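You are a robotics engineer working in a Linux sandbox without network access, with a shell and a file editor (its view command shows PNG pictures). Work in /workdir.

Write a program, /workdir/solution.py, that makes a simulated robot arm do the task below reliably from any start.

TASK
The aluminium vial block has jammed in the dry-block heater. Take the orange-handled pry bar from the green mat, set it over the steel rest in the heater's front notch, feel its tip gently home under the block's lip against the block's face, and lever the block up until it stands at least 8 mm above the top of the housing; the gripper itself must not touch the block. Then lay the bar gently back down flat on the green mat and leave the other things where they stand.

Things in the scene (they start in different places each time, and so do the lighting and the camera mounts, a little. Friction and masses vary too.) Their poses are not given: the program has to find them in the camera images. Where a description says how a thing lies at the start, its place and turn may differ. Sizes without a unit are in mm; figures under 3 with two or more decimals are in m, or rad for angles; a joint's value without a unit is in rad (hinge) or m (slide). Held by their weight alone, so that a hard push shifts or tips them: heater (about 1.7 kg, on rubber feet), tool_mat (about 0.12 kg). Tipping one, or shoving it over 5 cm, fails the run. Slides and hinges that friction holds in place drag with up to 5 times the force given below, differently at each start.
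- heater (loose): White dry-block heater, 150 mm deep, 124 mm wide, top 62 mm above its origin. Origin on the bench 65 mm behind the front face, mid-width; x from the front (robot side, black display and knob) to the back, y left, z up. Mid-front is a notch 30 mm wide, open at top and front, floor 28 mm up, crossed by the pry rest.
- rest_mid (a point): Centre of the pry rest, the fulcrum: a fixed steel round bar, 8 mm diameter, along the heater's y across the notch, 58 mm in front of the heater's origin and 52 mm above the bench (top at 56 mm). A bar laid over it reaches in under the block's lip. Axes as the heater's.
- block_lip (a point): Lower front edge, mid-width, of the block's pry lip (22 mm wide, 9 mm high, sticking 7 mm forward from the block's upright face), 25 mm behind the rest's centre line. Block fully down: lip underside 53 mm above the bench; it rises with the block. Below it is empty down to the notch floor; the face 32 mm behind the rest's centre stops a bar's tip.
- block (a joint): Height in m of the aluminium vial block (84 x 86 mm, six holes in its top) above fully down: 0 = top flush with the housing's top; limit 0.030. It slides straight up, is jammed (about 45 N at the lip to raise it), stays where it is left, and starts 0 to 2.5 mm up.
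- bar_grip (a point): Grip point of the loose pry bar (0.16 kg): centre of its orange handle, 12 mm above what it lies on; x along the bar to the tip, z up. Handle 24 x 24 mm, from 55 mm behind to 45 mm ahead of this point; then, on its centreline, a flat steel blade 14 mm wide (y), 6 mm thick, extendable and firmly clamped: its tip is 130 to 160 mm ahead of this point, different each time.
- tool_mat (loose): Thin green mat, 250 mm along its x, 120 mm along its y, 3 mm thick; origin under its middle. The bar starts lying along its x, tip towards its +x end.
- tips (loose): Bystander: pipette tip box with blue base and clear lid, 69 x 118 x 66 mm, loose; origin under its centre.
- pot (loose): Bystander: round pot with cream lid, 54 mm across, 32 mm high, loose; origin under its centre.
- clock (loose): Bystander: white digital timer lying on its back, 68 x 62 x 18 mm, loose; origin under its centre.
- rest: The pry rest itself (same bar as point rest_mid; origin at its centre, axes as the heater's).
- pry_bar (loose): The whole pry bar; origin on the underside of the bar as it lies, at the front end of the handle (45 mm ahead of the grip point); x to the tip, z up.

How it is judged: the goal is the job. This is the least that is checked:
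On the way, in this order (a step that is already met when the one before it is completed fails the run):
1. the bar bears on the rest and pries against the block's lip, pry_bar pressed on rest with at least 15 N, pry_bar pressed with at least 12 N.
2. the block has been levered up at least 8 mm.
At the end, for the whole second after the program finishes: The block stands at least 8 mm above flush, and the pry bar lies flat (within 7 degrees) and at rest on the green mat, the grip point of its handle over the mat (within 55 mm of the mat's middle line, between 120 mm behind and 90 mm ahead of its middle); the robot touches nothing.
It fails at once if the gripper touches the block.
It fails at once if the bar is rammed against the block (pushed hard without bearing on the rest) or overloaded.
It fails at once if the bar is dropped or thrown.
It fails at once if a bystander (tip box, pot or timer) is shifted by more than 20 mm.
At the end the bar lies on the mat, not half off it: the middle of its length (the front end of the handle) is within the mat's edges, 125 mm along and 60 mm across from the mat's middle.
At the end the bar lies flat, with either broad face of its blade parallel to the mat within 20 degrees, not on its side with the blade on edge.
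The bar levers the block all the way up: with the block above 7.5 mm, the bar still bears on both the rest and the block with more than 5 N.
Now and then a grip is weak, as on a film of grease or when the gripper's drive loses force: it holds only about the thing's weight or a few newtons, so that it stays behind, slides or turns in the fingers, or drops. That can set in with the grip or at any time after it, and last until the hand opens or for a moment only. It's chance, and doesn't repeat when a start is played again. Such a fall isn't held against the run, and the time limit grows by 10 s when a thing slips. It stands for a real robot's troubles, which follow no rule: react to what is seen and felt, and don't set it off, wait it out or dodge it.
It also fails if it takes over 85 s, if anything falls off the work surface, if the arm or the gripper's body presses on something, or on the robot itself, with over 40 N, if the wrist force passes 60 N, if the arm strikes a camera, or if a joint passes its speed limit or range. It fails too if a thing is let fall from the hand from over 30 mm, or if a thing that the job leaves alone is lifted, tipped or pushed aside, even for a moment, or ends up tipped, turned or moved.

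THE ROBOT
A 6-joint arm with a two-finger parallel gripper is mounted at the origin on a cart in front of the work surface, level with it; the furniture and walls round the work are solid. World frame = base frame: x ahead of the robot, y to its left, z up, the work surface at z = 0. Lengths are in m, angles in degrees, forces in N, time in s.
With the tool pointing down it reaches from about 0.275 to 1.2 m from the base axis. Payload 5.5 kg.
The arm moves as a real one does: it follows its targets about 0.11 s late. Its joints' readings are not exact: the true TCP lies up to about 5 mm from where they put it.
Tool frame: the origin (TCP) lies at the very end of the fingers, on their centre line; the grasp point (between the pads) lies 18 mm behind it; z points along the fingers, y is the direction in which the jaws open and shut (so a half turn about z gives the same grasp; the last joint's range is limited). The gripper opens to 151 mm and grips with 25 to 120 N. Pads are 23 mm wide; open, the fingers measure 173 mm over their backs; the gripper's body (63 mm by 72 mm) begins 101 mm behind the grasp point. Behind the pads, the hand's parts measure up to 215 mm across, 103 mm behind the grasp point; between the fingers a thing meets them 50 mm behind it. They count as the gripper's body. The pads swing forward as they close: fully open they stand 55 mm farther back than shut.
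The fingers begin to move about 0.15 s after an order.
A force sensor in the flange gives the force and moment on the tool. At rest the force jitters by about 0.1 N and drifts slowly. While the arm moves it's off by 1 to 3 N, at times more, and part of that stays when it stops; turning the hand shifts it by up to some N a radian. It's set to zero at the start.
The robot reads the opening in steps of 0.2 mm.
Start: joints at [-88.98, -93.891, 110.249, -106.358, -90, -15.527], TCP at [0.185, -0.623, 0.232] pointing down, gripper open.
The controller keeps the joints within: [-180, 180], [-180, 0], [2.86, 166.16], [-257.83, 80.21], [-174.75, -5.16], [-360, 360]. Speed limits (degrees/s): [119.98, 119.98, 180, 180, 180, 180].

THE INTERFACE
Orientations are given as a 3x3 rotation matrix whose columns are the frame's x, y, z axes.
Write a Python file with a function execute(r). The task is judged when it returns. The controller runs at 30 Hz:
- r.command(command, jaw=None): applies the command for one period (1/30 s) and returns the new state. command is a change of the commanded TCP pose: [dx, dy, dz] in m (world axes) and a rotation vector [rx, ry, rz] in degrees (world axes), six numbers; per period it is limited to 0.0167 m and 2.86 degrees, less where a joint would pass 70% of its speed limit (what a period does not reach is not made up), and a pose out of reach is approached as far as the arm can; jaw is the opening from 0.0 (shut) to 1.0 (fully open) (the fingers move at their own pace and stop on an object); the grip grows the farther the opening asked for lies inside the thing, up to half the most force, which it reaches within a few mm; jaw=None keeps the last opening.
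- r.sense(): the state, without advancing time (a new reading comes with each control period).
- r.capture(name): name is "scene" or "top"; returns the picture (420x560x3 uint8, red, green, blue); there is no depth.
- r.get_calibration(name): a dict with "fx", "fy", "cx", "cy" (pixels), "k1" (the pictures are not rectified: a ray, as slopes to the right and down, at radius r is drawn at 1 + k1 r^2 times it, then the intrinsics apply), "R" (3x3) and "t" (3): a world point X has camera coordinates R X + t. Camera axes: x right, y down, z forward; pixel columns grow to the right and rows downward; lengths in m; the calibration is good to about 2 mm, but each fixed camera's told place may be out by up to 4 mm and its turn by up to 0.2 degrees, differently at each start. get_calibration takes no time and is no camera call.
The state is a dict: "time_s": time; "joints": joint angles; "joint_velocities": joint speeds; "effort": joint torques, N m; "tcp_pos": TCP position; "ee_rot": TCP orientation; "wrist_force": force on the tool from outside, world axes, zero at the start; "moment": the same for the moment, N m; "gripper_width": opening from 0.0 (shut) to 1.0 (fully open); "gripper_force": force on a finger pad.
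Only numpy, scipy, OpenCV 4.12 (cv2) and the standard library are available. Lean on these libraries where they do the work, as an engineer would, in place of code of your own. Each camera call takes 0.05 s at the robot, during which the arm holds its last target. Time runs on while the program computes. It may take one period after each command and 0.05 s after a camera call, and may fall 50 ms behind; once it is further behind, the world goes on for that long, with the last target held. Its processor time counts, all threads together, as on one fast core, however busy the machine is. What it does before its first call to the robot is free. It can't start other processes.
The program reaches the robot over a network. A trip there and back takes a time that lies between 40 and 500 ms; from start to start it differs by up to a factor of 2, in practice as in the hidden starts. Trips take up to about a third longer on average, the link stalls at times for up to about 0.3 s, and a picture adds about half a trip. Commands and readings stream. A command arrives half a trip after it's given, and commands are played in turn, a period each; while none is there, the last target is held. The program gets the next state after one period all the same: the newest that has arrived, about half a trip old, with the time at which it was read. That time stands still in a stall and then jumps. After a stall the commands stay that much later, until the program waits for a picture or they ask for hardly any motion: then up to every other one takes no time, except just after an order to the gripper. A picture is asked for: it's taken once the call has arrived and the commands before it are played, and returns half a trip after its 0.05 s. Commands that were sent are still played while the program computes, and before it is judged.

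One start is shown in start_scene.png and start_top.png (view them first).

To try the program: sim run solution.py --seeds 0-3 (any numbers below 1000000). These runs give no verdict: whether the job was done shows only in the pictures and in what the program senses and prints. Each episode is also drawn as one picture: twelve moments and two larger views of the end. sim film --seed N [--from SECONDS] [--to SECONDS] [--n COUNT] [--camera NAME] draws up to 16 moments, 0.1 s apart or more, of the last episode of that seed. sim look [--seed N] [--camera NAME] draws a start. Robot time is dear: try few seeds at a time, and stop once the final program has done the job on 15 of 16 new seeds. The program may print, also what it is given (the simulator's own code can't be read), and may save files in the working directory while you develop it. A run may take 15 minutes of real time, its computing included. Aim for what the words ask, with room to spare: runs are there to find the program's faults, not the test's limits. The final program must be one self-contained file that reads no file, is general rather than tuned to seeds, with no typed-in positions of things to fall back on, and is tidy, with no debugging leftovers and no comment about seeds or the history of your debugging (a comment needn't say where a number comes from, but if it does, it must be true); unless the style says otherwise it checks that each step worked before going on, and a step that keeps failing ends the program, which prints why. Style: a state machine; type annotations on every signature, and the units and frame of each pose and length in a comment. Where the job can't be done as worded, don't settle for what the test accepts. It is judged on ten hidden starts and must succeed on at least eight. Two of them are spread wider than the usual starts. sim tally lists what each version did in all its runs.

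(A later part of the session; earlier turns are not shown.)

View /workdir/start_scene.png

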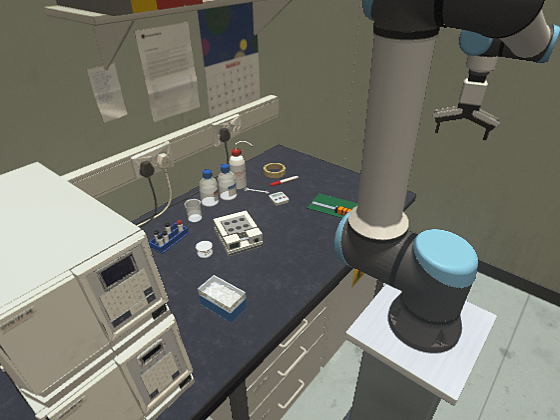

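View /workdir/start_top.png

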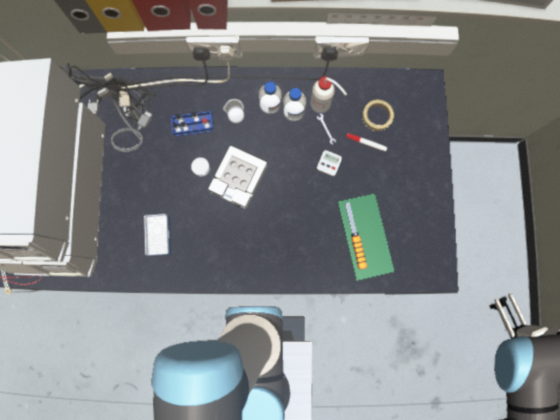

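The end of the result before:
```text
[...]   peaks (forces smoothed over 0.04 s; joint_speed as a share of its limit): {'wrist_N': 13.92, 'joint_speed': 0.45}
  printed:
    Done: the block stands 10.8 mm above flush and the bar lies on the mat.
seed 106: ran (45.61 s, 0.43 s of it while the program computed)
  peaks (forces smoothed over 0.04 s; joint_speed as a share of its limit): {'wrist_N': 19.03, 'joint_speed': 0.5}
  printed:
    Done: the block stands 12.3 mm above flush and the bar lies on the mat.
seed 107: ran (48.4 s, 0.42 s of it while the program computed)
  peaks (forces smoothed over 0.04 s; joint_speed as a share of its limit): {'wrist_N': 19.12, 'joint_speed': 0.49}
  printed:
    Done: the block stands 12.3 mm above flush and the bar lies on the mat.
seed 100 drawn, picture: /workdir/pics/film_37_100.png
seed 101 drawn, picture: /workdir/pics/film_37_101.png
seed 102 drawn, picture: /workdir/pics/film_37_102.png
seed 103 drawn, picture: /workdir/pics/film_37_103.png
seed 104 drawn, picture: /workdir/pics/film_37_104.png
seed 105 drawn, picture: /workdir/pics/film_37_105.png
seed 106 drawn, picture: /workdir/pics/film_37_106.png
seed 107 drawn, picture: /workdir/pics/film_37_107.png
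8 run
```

```bash
cd /workdir; sim run solution.py --seeds 108-115; python3 -c "
import cv2,glob,numpy as np
ims=[cv2.imread(glob.glob(f'pics/film_*_{s}.png')[-1])[675+150:675+340,110:500] for s in range(100,116)]
ims=[cv2.resize(i,None,fx=1.25,fy=1.25,interpolation=cv2.INTER_CUBIC) for i in ims]
cv2.imwrite('z.png',np.vstack([np.hstack(ims[i:i+4]) for i in range(0,16,4)]))
ims=[cv2.imread(glob.glob(f'pics/film_*_{s}.png')[-1])[675+170:675+360,740:1010] for s in range(100,116)]
ims=[cv2.resize(i,None,fx=1.8,fy=1.8,interpolation=cv2.INTER_CUBIC) for i in ims]
cv2.imwrite('z2.png',np.vstack([np.hstack(ims[i:i+4]) for i in range(0,16,4)]))"
```

View /workdir/z.png

View /workdir/z2.png

```text
seed 108: ran (56.27 s, 0.68 s of it while the program computed)
  peaks (forces smoothed over 0.04 s; joint_speed as a share of its limit): {'wrist_N': 15.05, 'joint_speed': 0.44}
  printed:
    8.0 s: INSPECT failed: the bar slipped out of the fingers
    Done: the block stands 11.8 mm above flush and the bar lies on the mat.
seed 109: ran (89.76 s, 0.33 s of it while the program computed)
  peaks (forces smoothed over 0.04 s; joint_speed as a share of its limit): {'wrist_N': 20.77, 'joint_speed': 0.51}
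  printed:
    21.4 s: SEAT failed: the blade did not meet the rest
    44.0 s: LAY failed: the bar did not meet the mat
    No time is left for a last look at the bar.
    Done: the block stands 12.3 mm above flush and the bar lies on the mat.
seed 110: ran (48.37 s, 0.48 s of it while the program computed)
  peaks (forces smoothed over 0.04 s; joint_speed as a share of its limit): {'wrist_N': 16.26, 'joint_speed': 0.41}
  printed:
    Done: the block stands 11.1 mm above flush and the bar lies on the mat.
seed 111: ran (41.37 s, 0.51 s of it while the program computed)
  peaks (forces smoothed over 0.04 s; joint_speed as a share of its limit): {'wrist_N': 18.94, 'joint_speed': 0.46}
  printed:
    Done: the block stands 11.4 mm above flush and the bar lies on the mat.
seed 112: ran (43.49 s, 0.45 s of it while the program computed)
  peaks (forces smoothed over 0.04 s; joint_speed as a share of its limit): {'wrist_N': 15.67, 'joint_speed': 0.47}
  printed:
    Done: the block stands 12.3 mm above flush and the bar lies on the mat.
seed 113: ran (50.0 s, 0.42 s of it while the program computed)
  peaks (forces smoothed over 0.04 s; joint_speed as a share of its limit): {'wrist_N': 19.39, 'joint_speed': 0.52}
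  printed:
    Done: the block stands 12.3 mm above flush and the bar lies on the mat.
seed 114: ran (37.93 s, 0.39 s of it while the program computed)
  peaks (forces smoothed over 0.04 s; joint_speed as a share of its limit): {'wrist_N': 15.26, 'joint_speed': 0.36}
  printed:
    Done: the block stands 11.3 mm above flush and the bar lies on the mat.
seed 115: ran (46.81 s, 0.44 s of it while the program computed)
  peaks (forces smoothed over 0.04 s; joint_speed as a share of its limit): {'wrist_N': 17.03, 'joint_speed': 0.4}
  printed:
    Done: the block stands 11.3 mm above flush and the bar lies on the mat.
seed 108 drawn, picture: /workdir/pics/film_45_108.png
seed 109 drawn, picture: /workdir/pics/film_45_109.png
seed 110 drawn, picture: /workdir/pics/film_45_110.png
seed 111 drawn, picture: /workdir/pics/film_45_111.png
seed 112 drawn, picture: /workdir/pics/film_45_112.png
seed 113 drawn, picture: /workdir/pics/film_45_113.png
seed 114 drawn, picture: /workdir/pics/film_45_114.png
seed 115 drawn, picture: /workdir/pics/film_45_115.png
8 run
```

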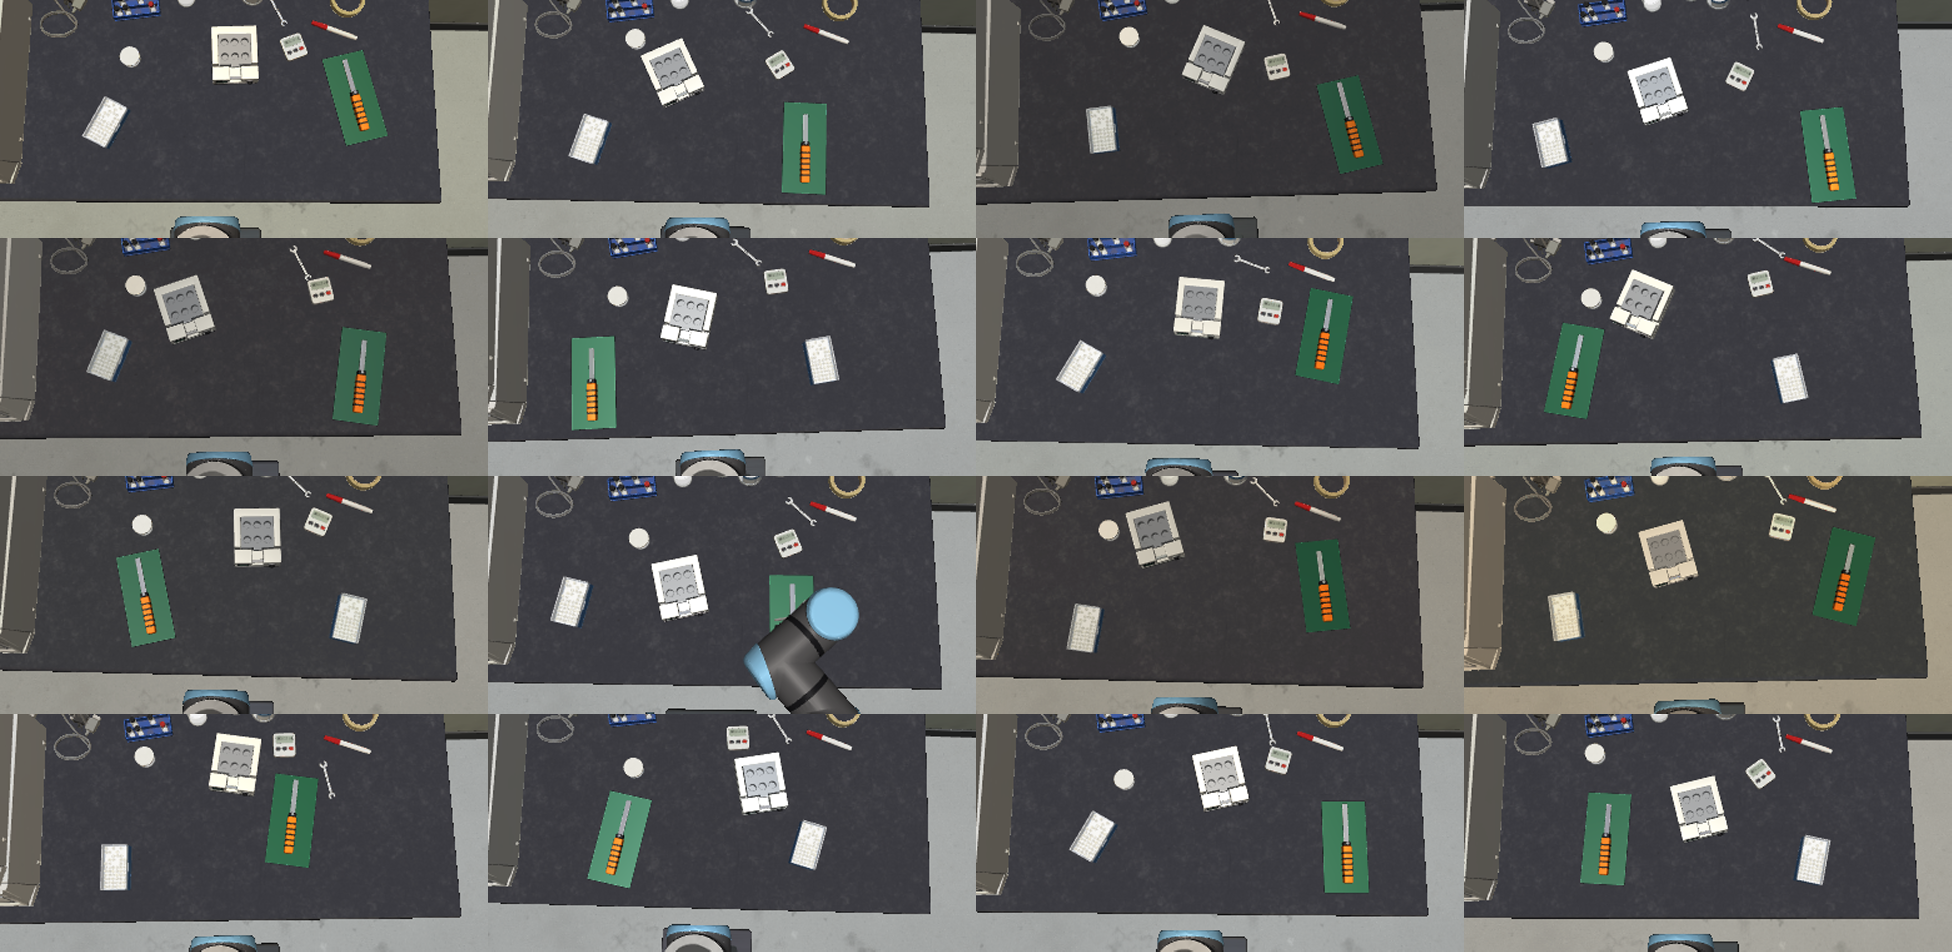

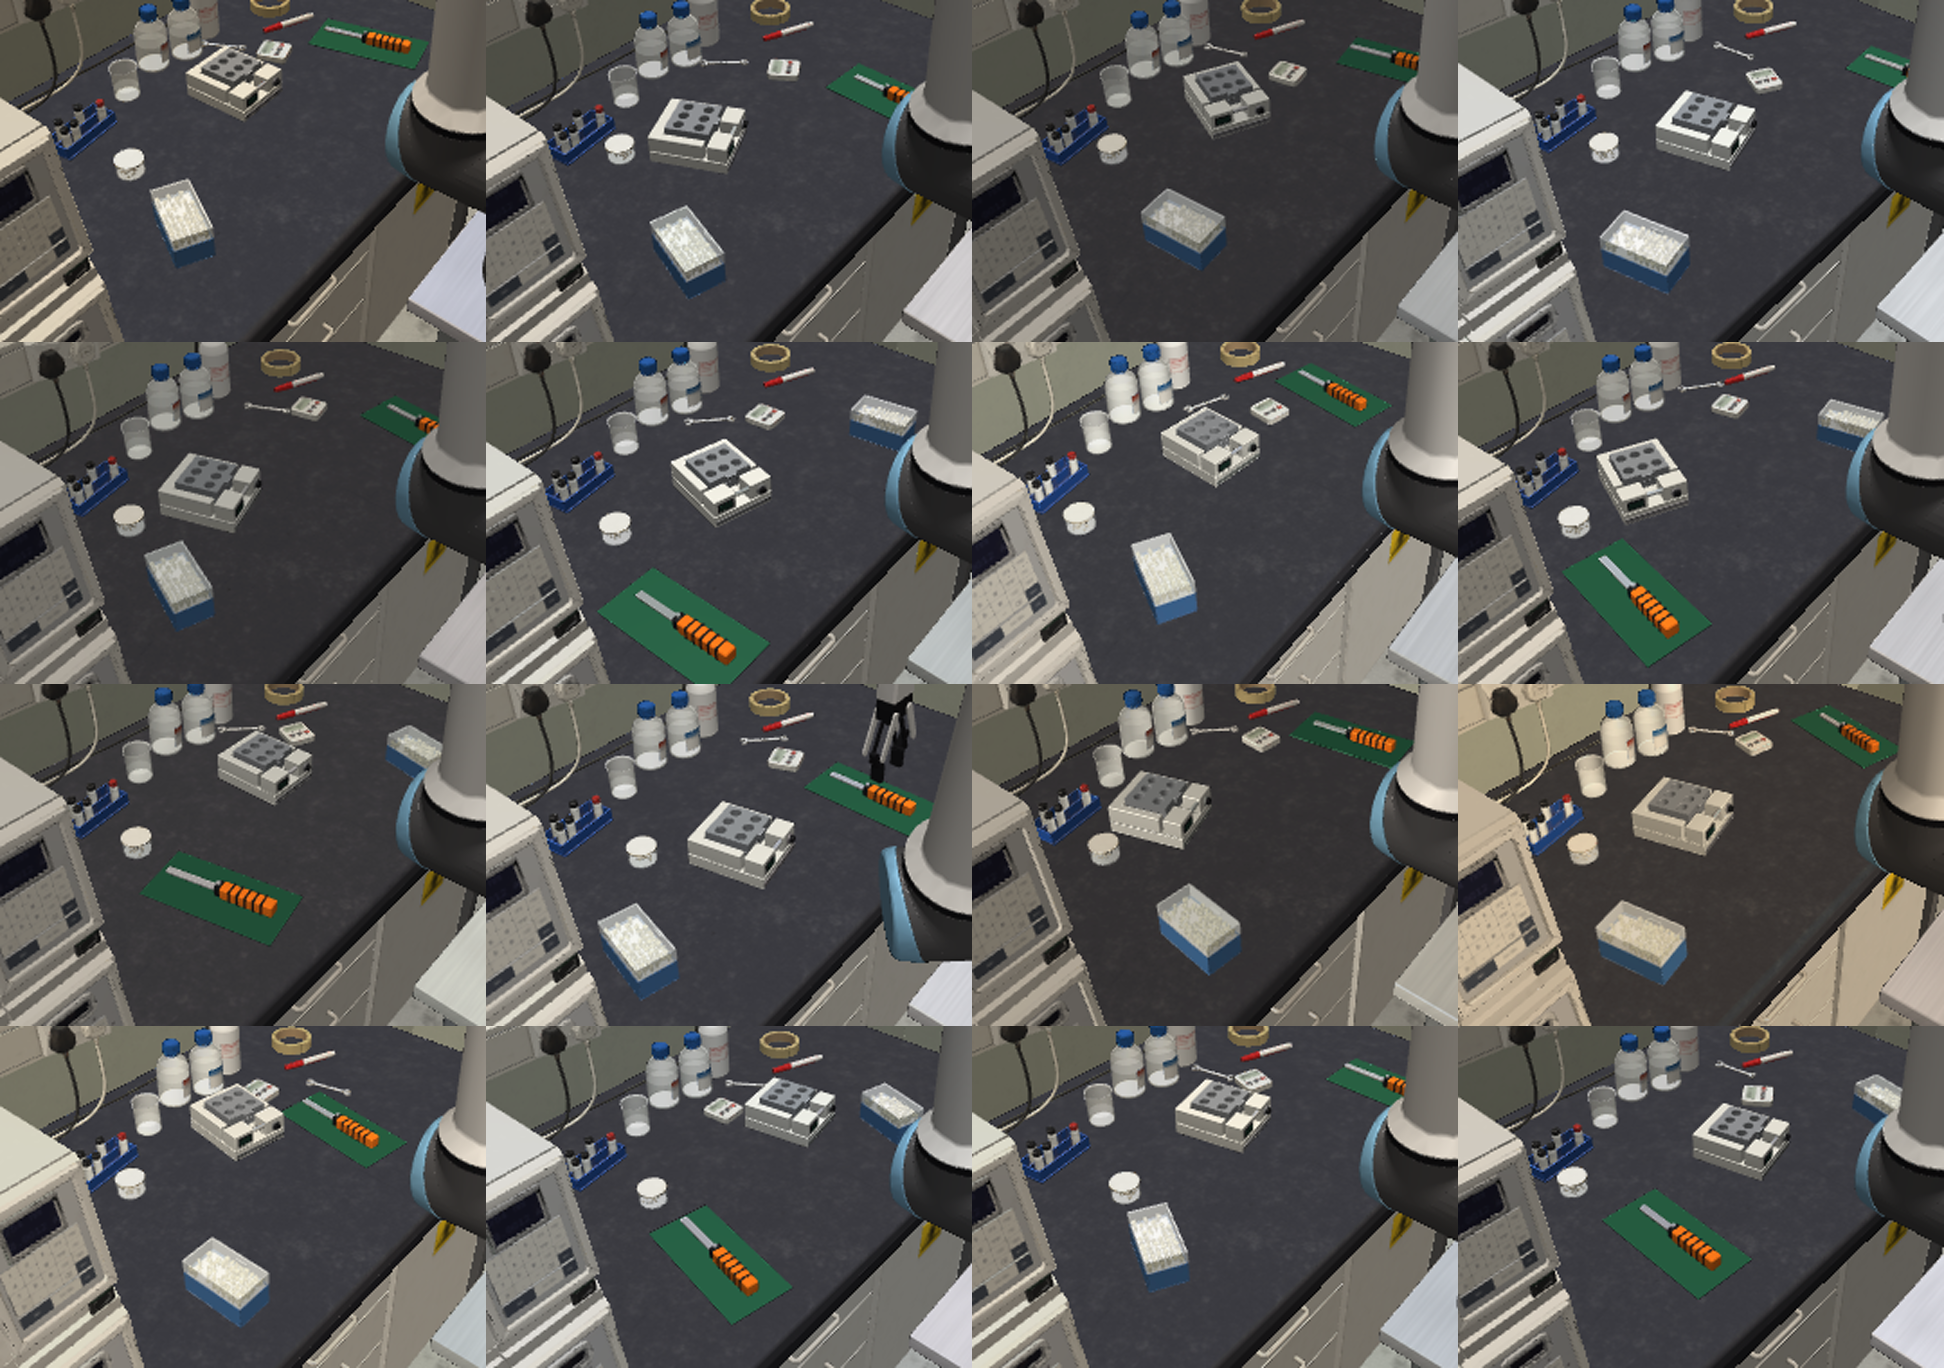

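```bash
cd /workdir; sim film --seed 109 --from 15 --to 60 --n 16; sim film --seed 108 --from 6.5 --to 9 --n 4;  sim film --seed 104 --from 4.5 --to 9 --n 4
```

View /workdir/pics/part_6_109.png

View /workdir/pics/part_7_108.png

```text
picture: /workdir/pics/part_6_109.png
picture: /workdir/pics/part_7_108.png
picture: /workdir/pics/part_8_104.png
```

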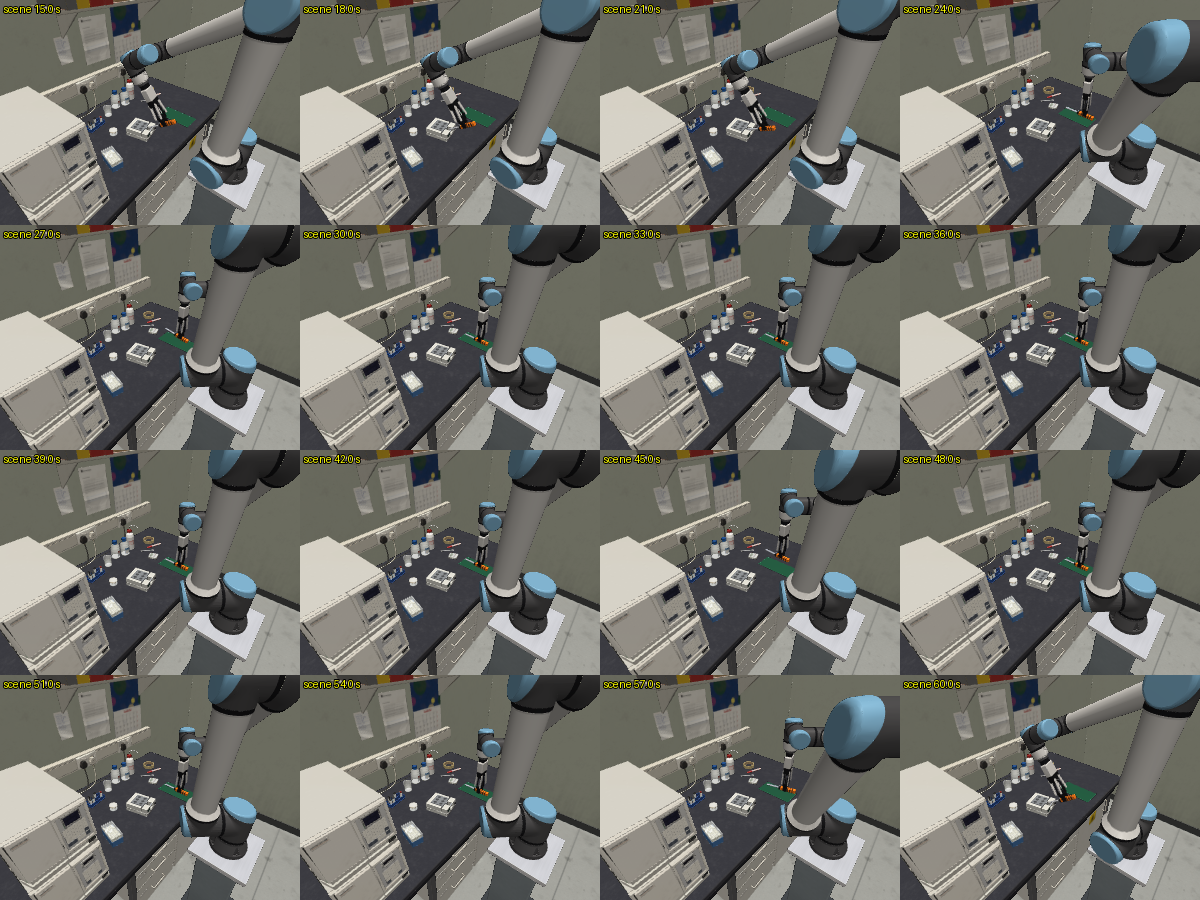

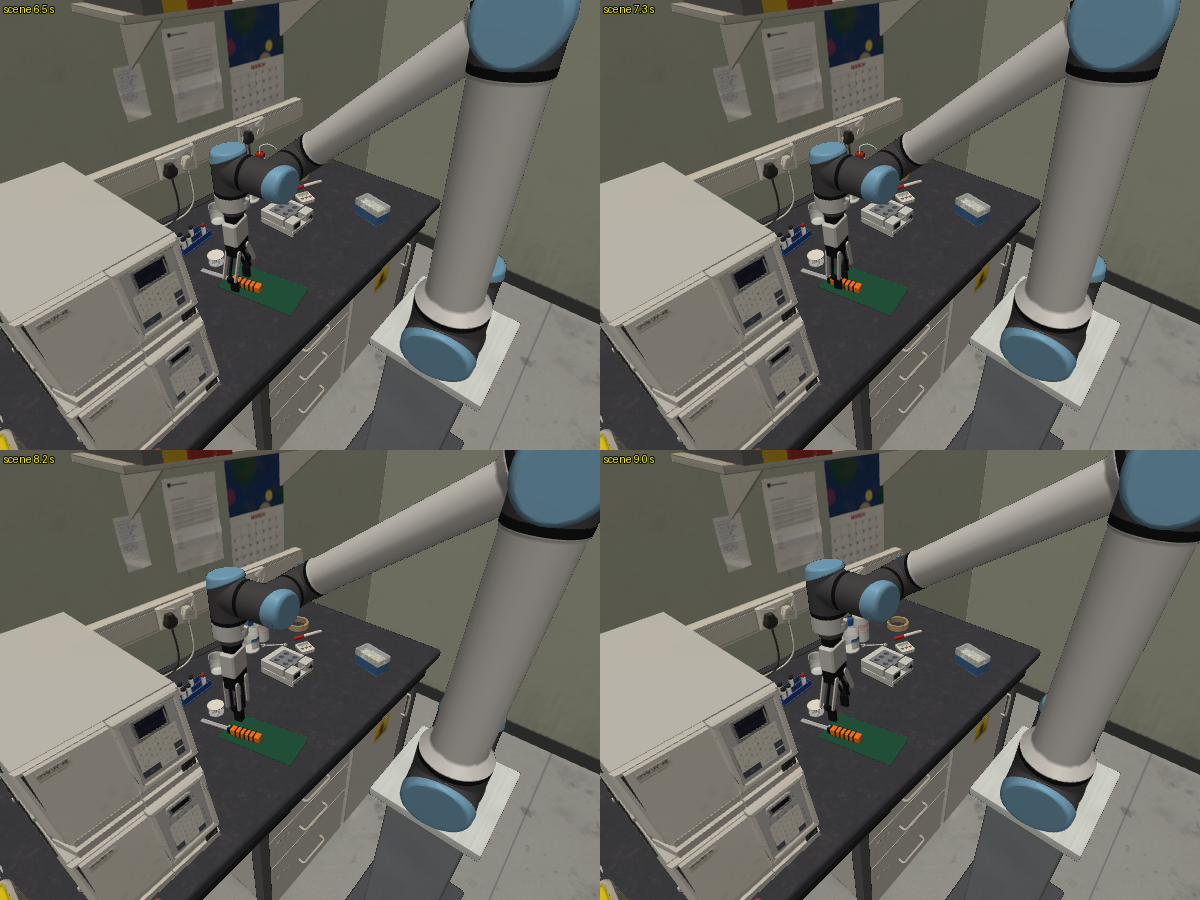

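```bash
cd /workdir; for s in 110 111; do cp $(sim look --seed $s --camera scene | awk '{print $2}') data/ls_$s.png; done; python3 -c "
import cv2,glob,numpy as np
r=[]
for s,(x,y) in((110,(232,222)),(111,(246,222))):
    a=cv2.resize(cv2.imread(f'data/ls_{s}.png'),(600,450),interpolation=cv2.INTER_CUBIC);b=cv2.imread(glob.glob(f'pics/film_*_{s}.png')[-1])[675:,600:]
    r.append(np.hstack([cv2.resize(i[y-20:y+50,x-25:x+65],None,fx=8,fy=8,interpolation=cv2.INTER_CUBIC) for i in(a,b)]))
cv2.imwrite('z.png',np.vstack(r))"; sim tally | tail -25; grep -n -i -E "seed|debug|open\(|pickle|lambda" solution.py; wc -l solution.py; mkdir -p dev; mv $(ls *.py *.sh *.txt | grep -v '^solution.py$') dev/; ls
```

View /workdir/z.png

```text
versions 1-6: 18 runs
version 7, fb.py: 1 runs, on seeds 10; peak wrist force 17 N, highest fall 0 mm, largest shift of a thing to be left alone 0 mm
version 8, fc.py: 1 runs, on seeds 11; peak wrist force 13 N, highest fall 0 mm, largest shift of a thing to be left alone 0 mm
version 9, fd.py: 1 runs, on seeds 12; peak wrist force 15 N, highest fall 8 mm, largest shift of a thing to be left alone 0 mm
version 10, fa.py: 1 runs, on seeds 9; peak wrist force 70 N, highest fall 65 mm, largest shift of a thing to be left alone 0 mm
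version 11, fb.py: 1 runs, on seeds 13; peak wrist force 18 N, highest fall 2 mm, largest shift of a thing to be left alone 0 mm
version 12, fc.py: 1 runs, on seeds 14; peak wrist force 17 N, highest fall 16 mm, largest shift of a thing to be left alone 0 mm
version 13, fd.py: 1 runs, on seeds 15; peak wrist force 12 N, highest fall 5 mm, largest shift of a thing to be left alone 0 mm
version 14, rt.py: 1 runs, on seeds 16; peak wrist force 18 N, highest fall 2 mm, largest shift of a thing to be left alone 0 mm
version 15, fa.py: 1 runs, on seeds 9; peak wrist force 24 N, highest fall 56 mm, largest shift of a thing to be left alone 0 mm
version 16, fb.py: 1 runs, on seeds 13; peak wrist force 23 N, highest fall 0 mm, largest shift of a thing to be left alone 0 mm
version 17, fc.py: 1 runs, on seeds 17; peak wrist force 19 N, highest fall 2 mm, largest shift of a thing to be left alone 0 mm
version 18, solution.py as it stands: 16 runs, on seeds 100-115; peak wrist force 26 N, highest fall 0 mm, largest shift of a thing to be left alone 0 mm
483:    def is_open(self) -> bool:
931 solution.py
data
dev
pics
solution.py
start_scene.png
start_top.png
z.png
z2.png
```

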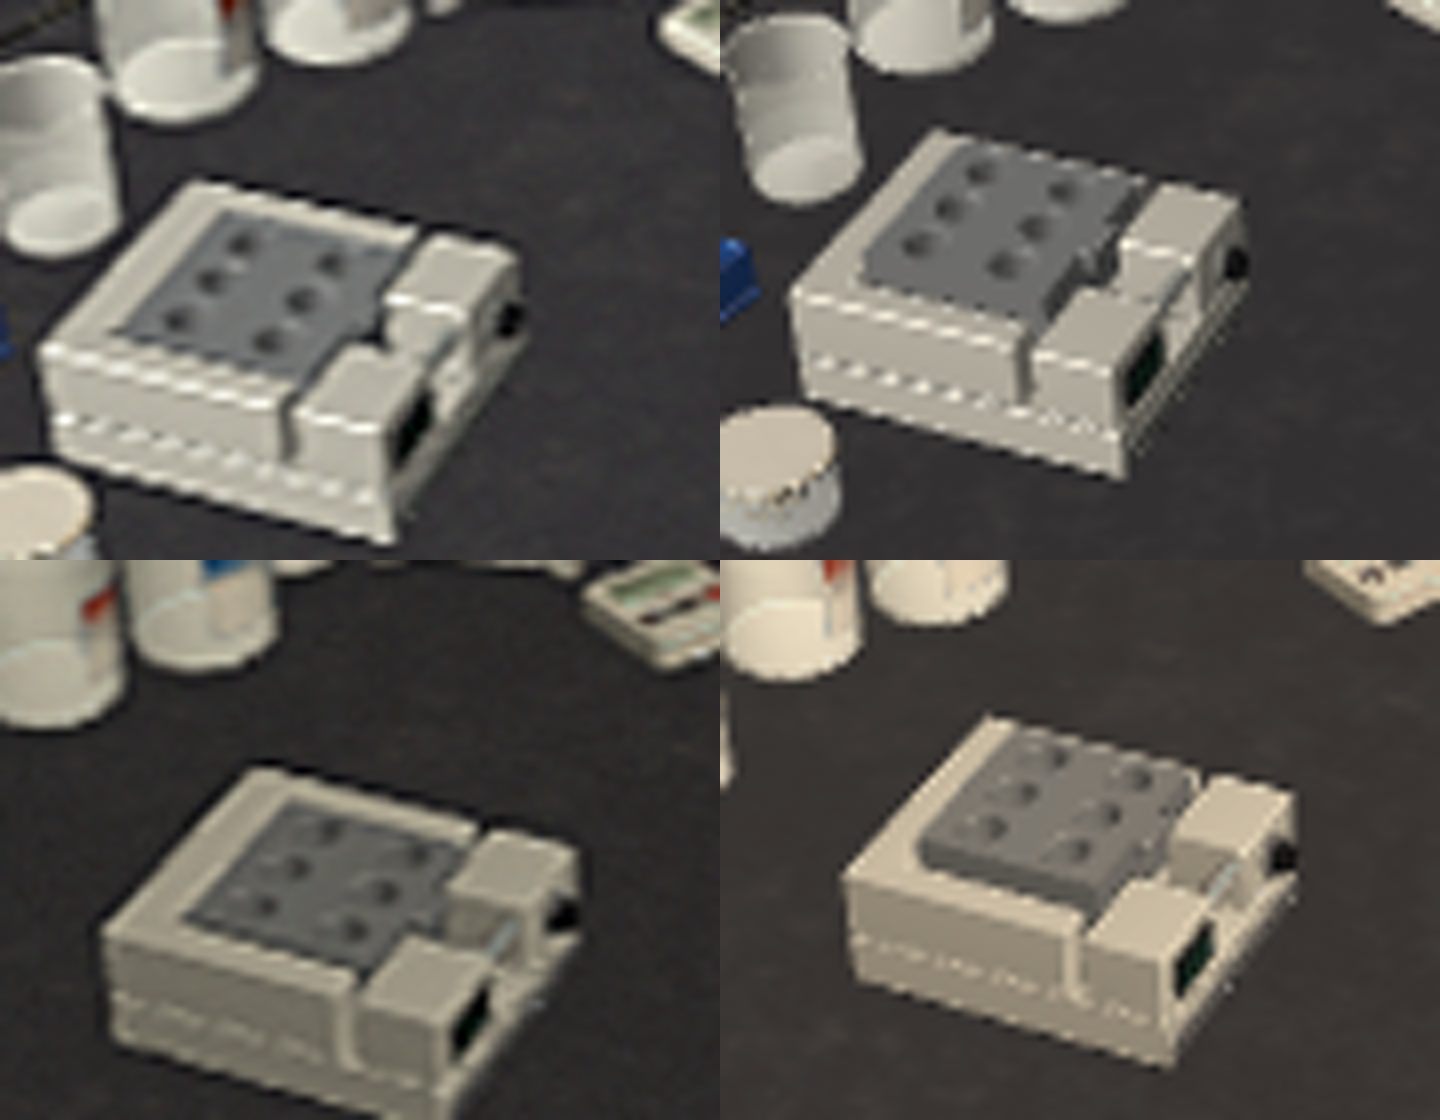

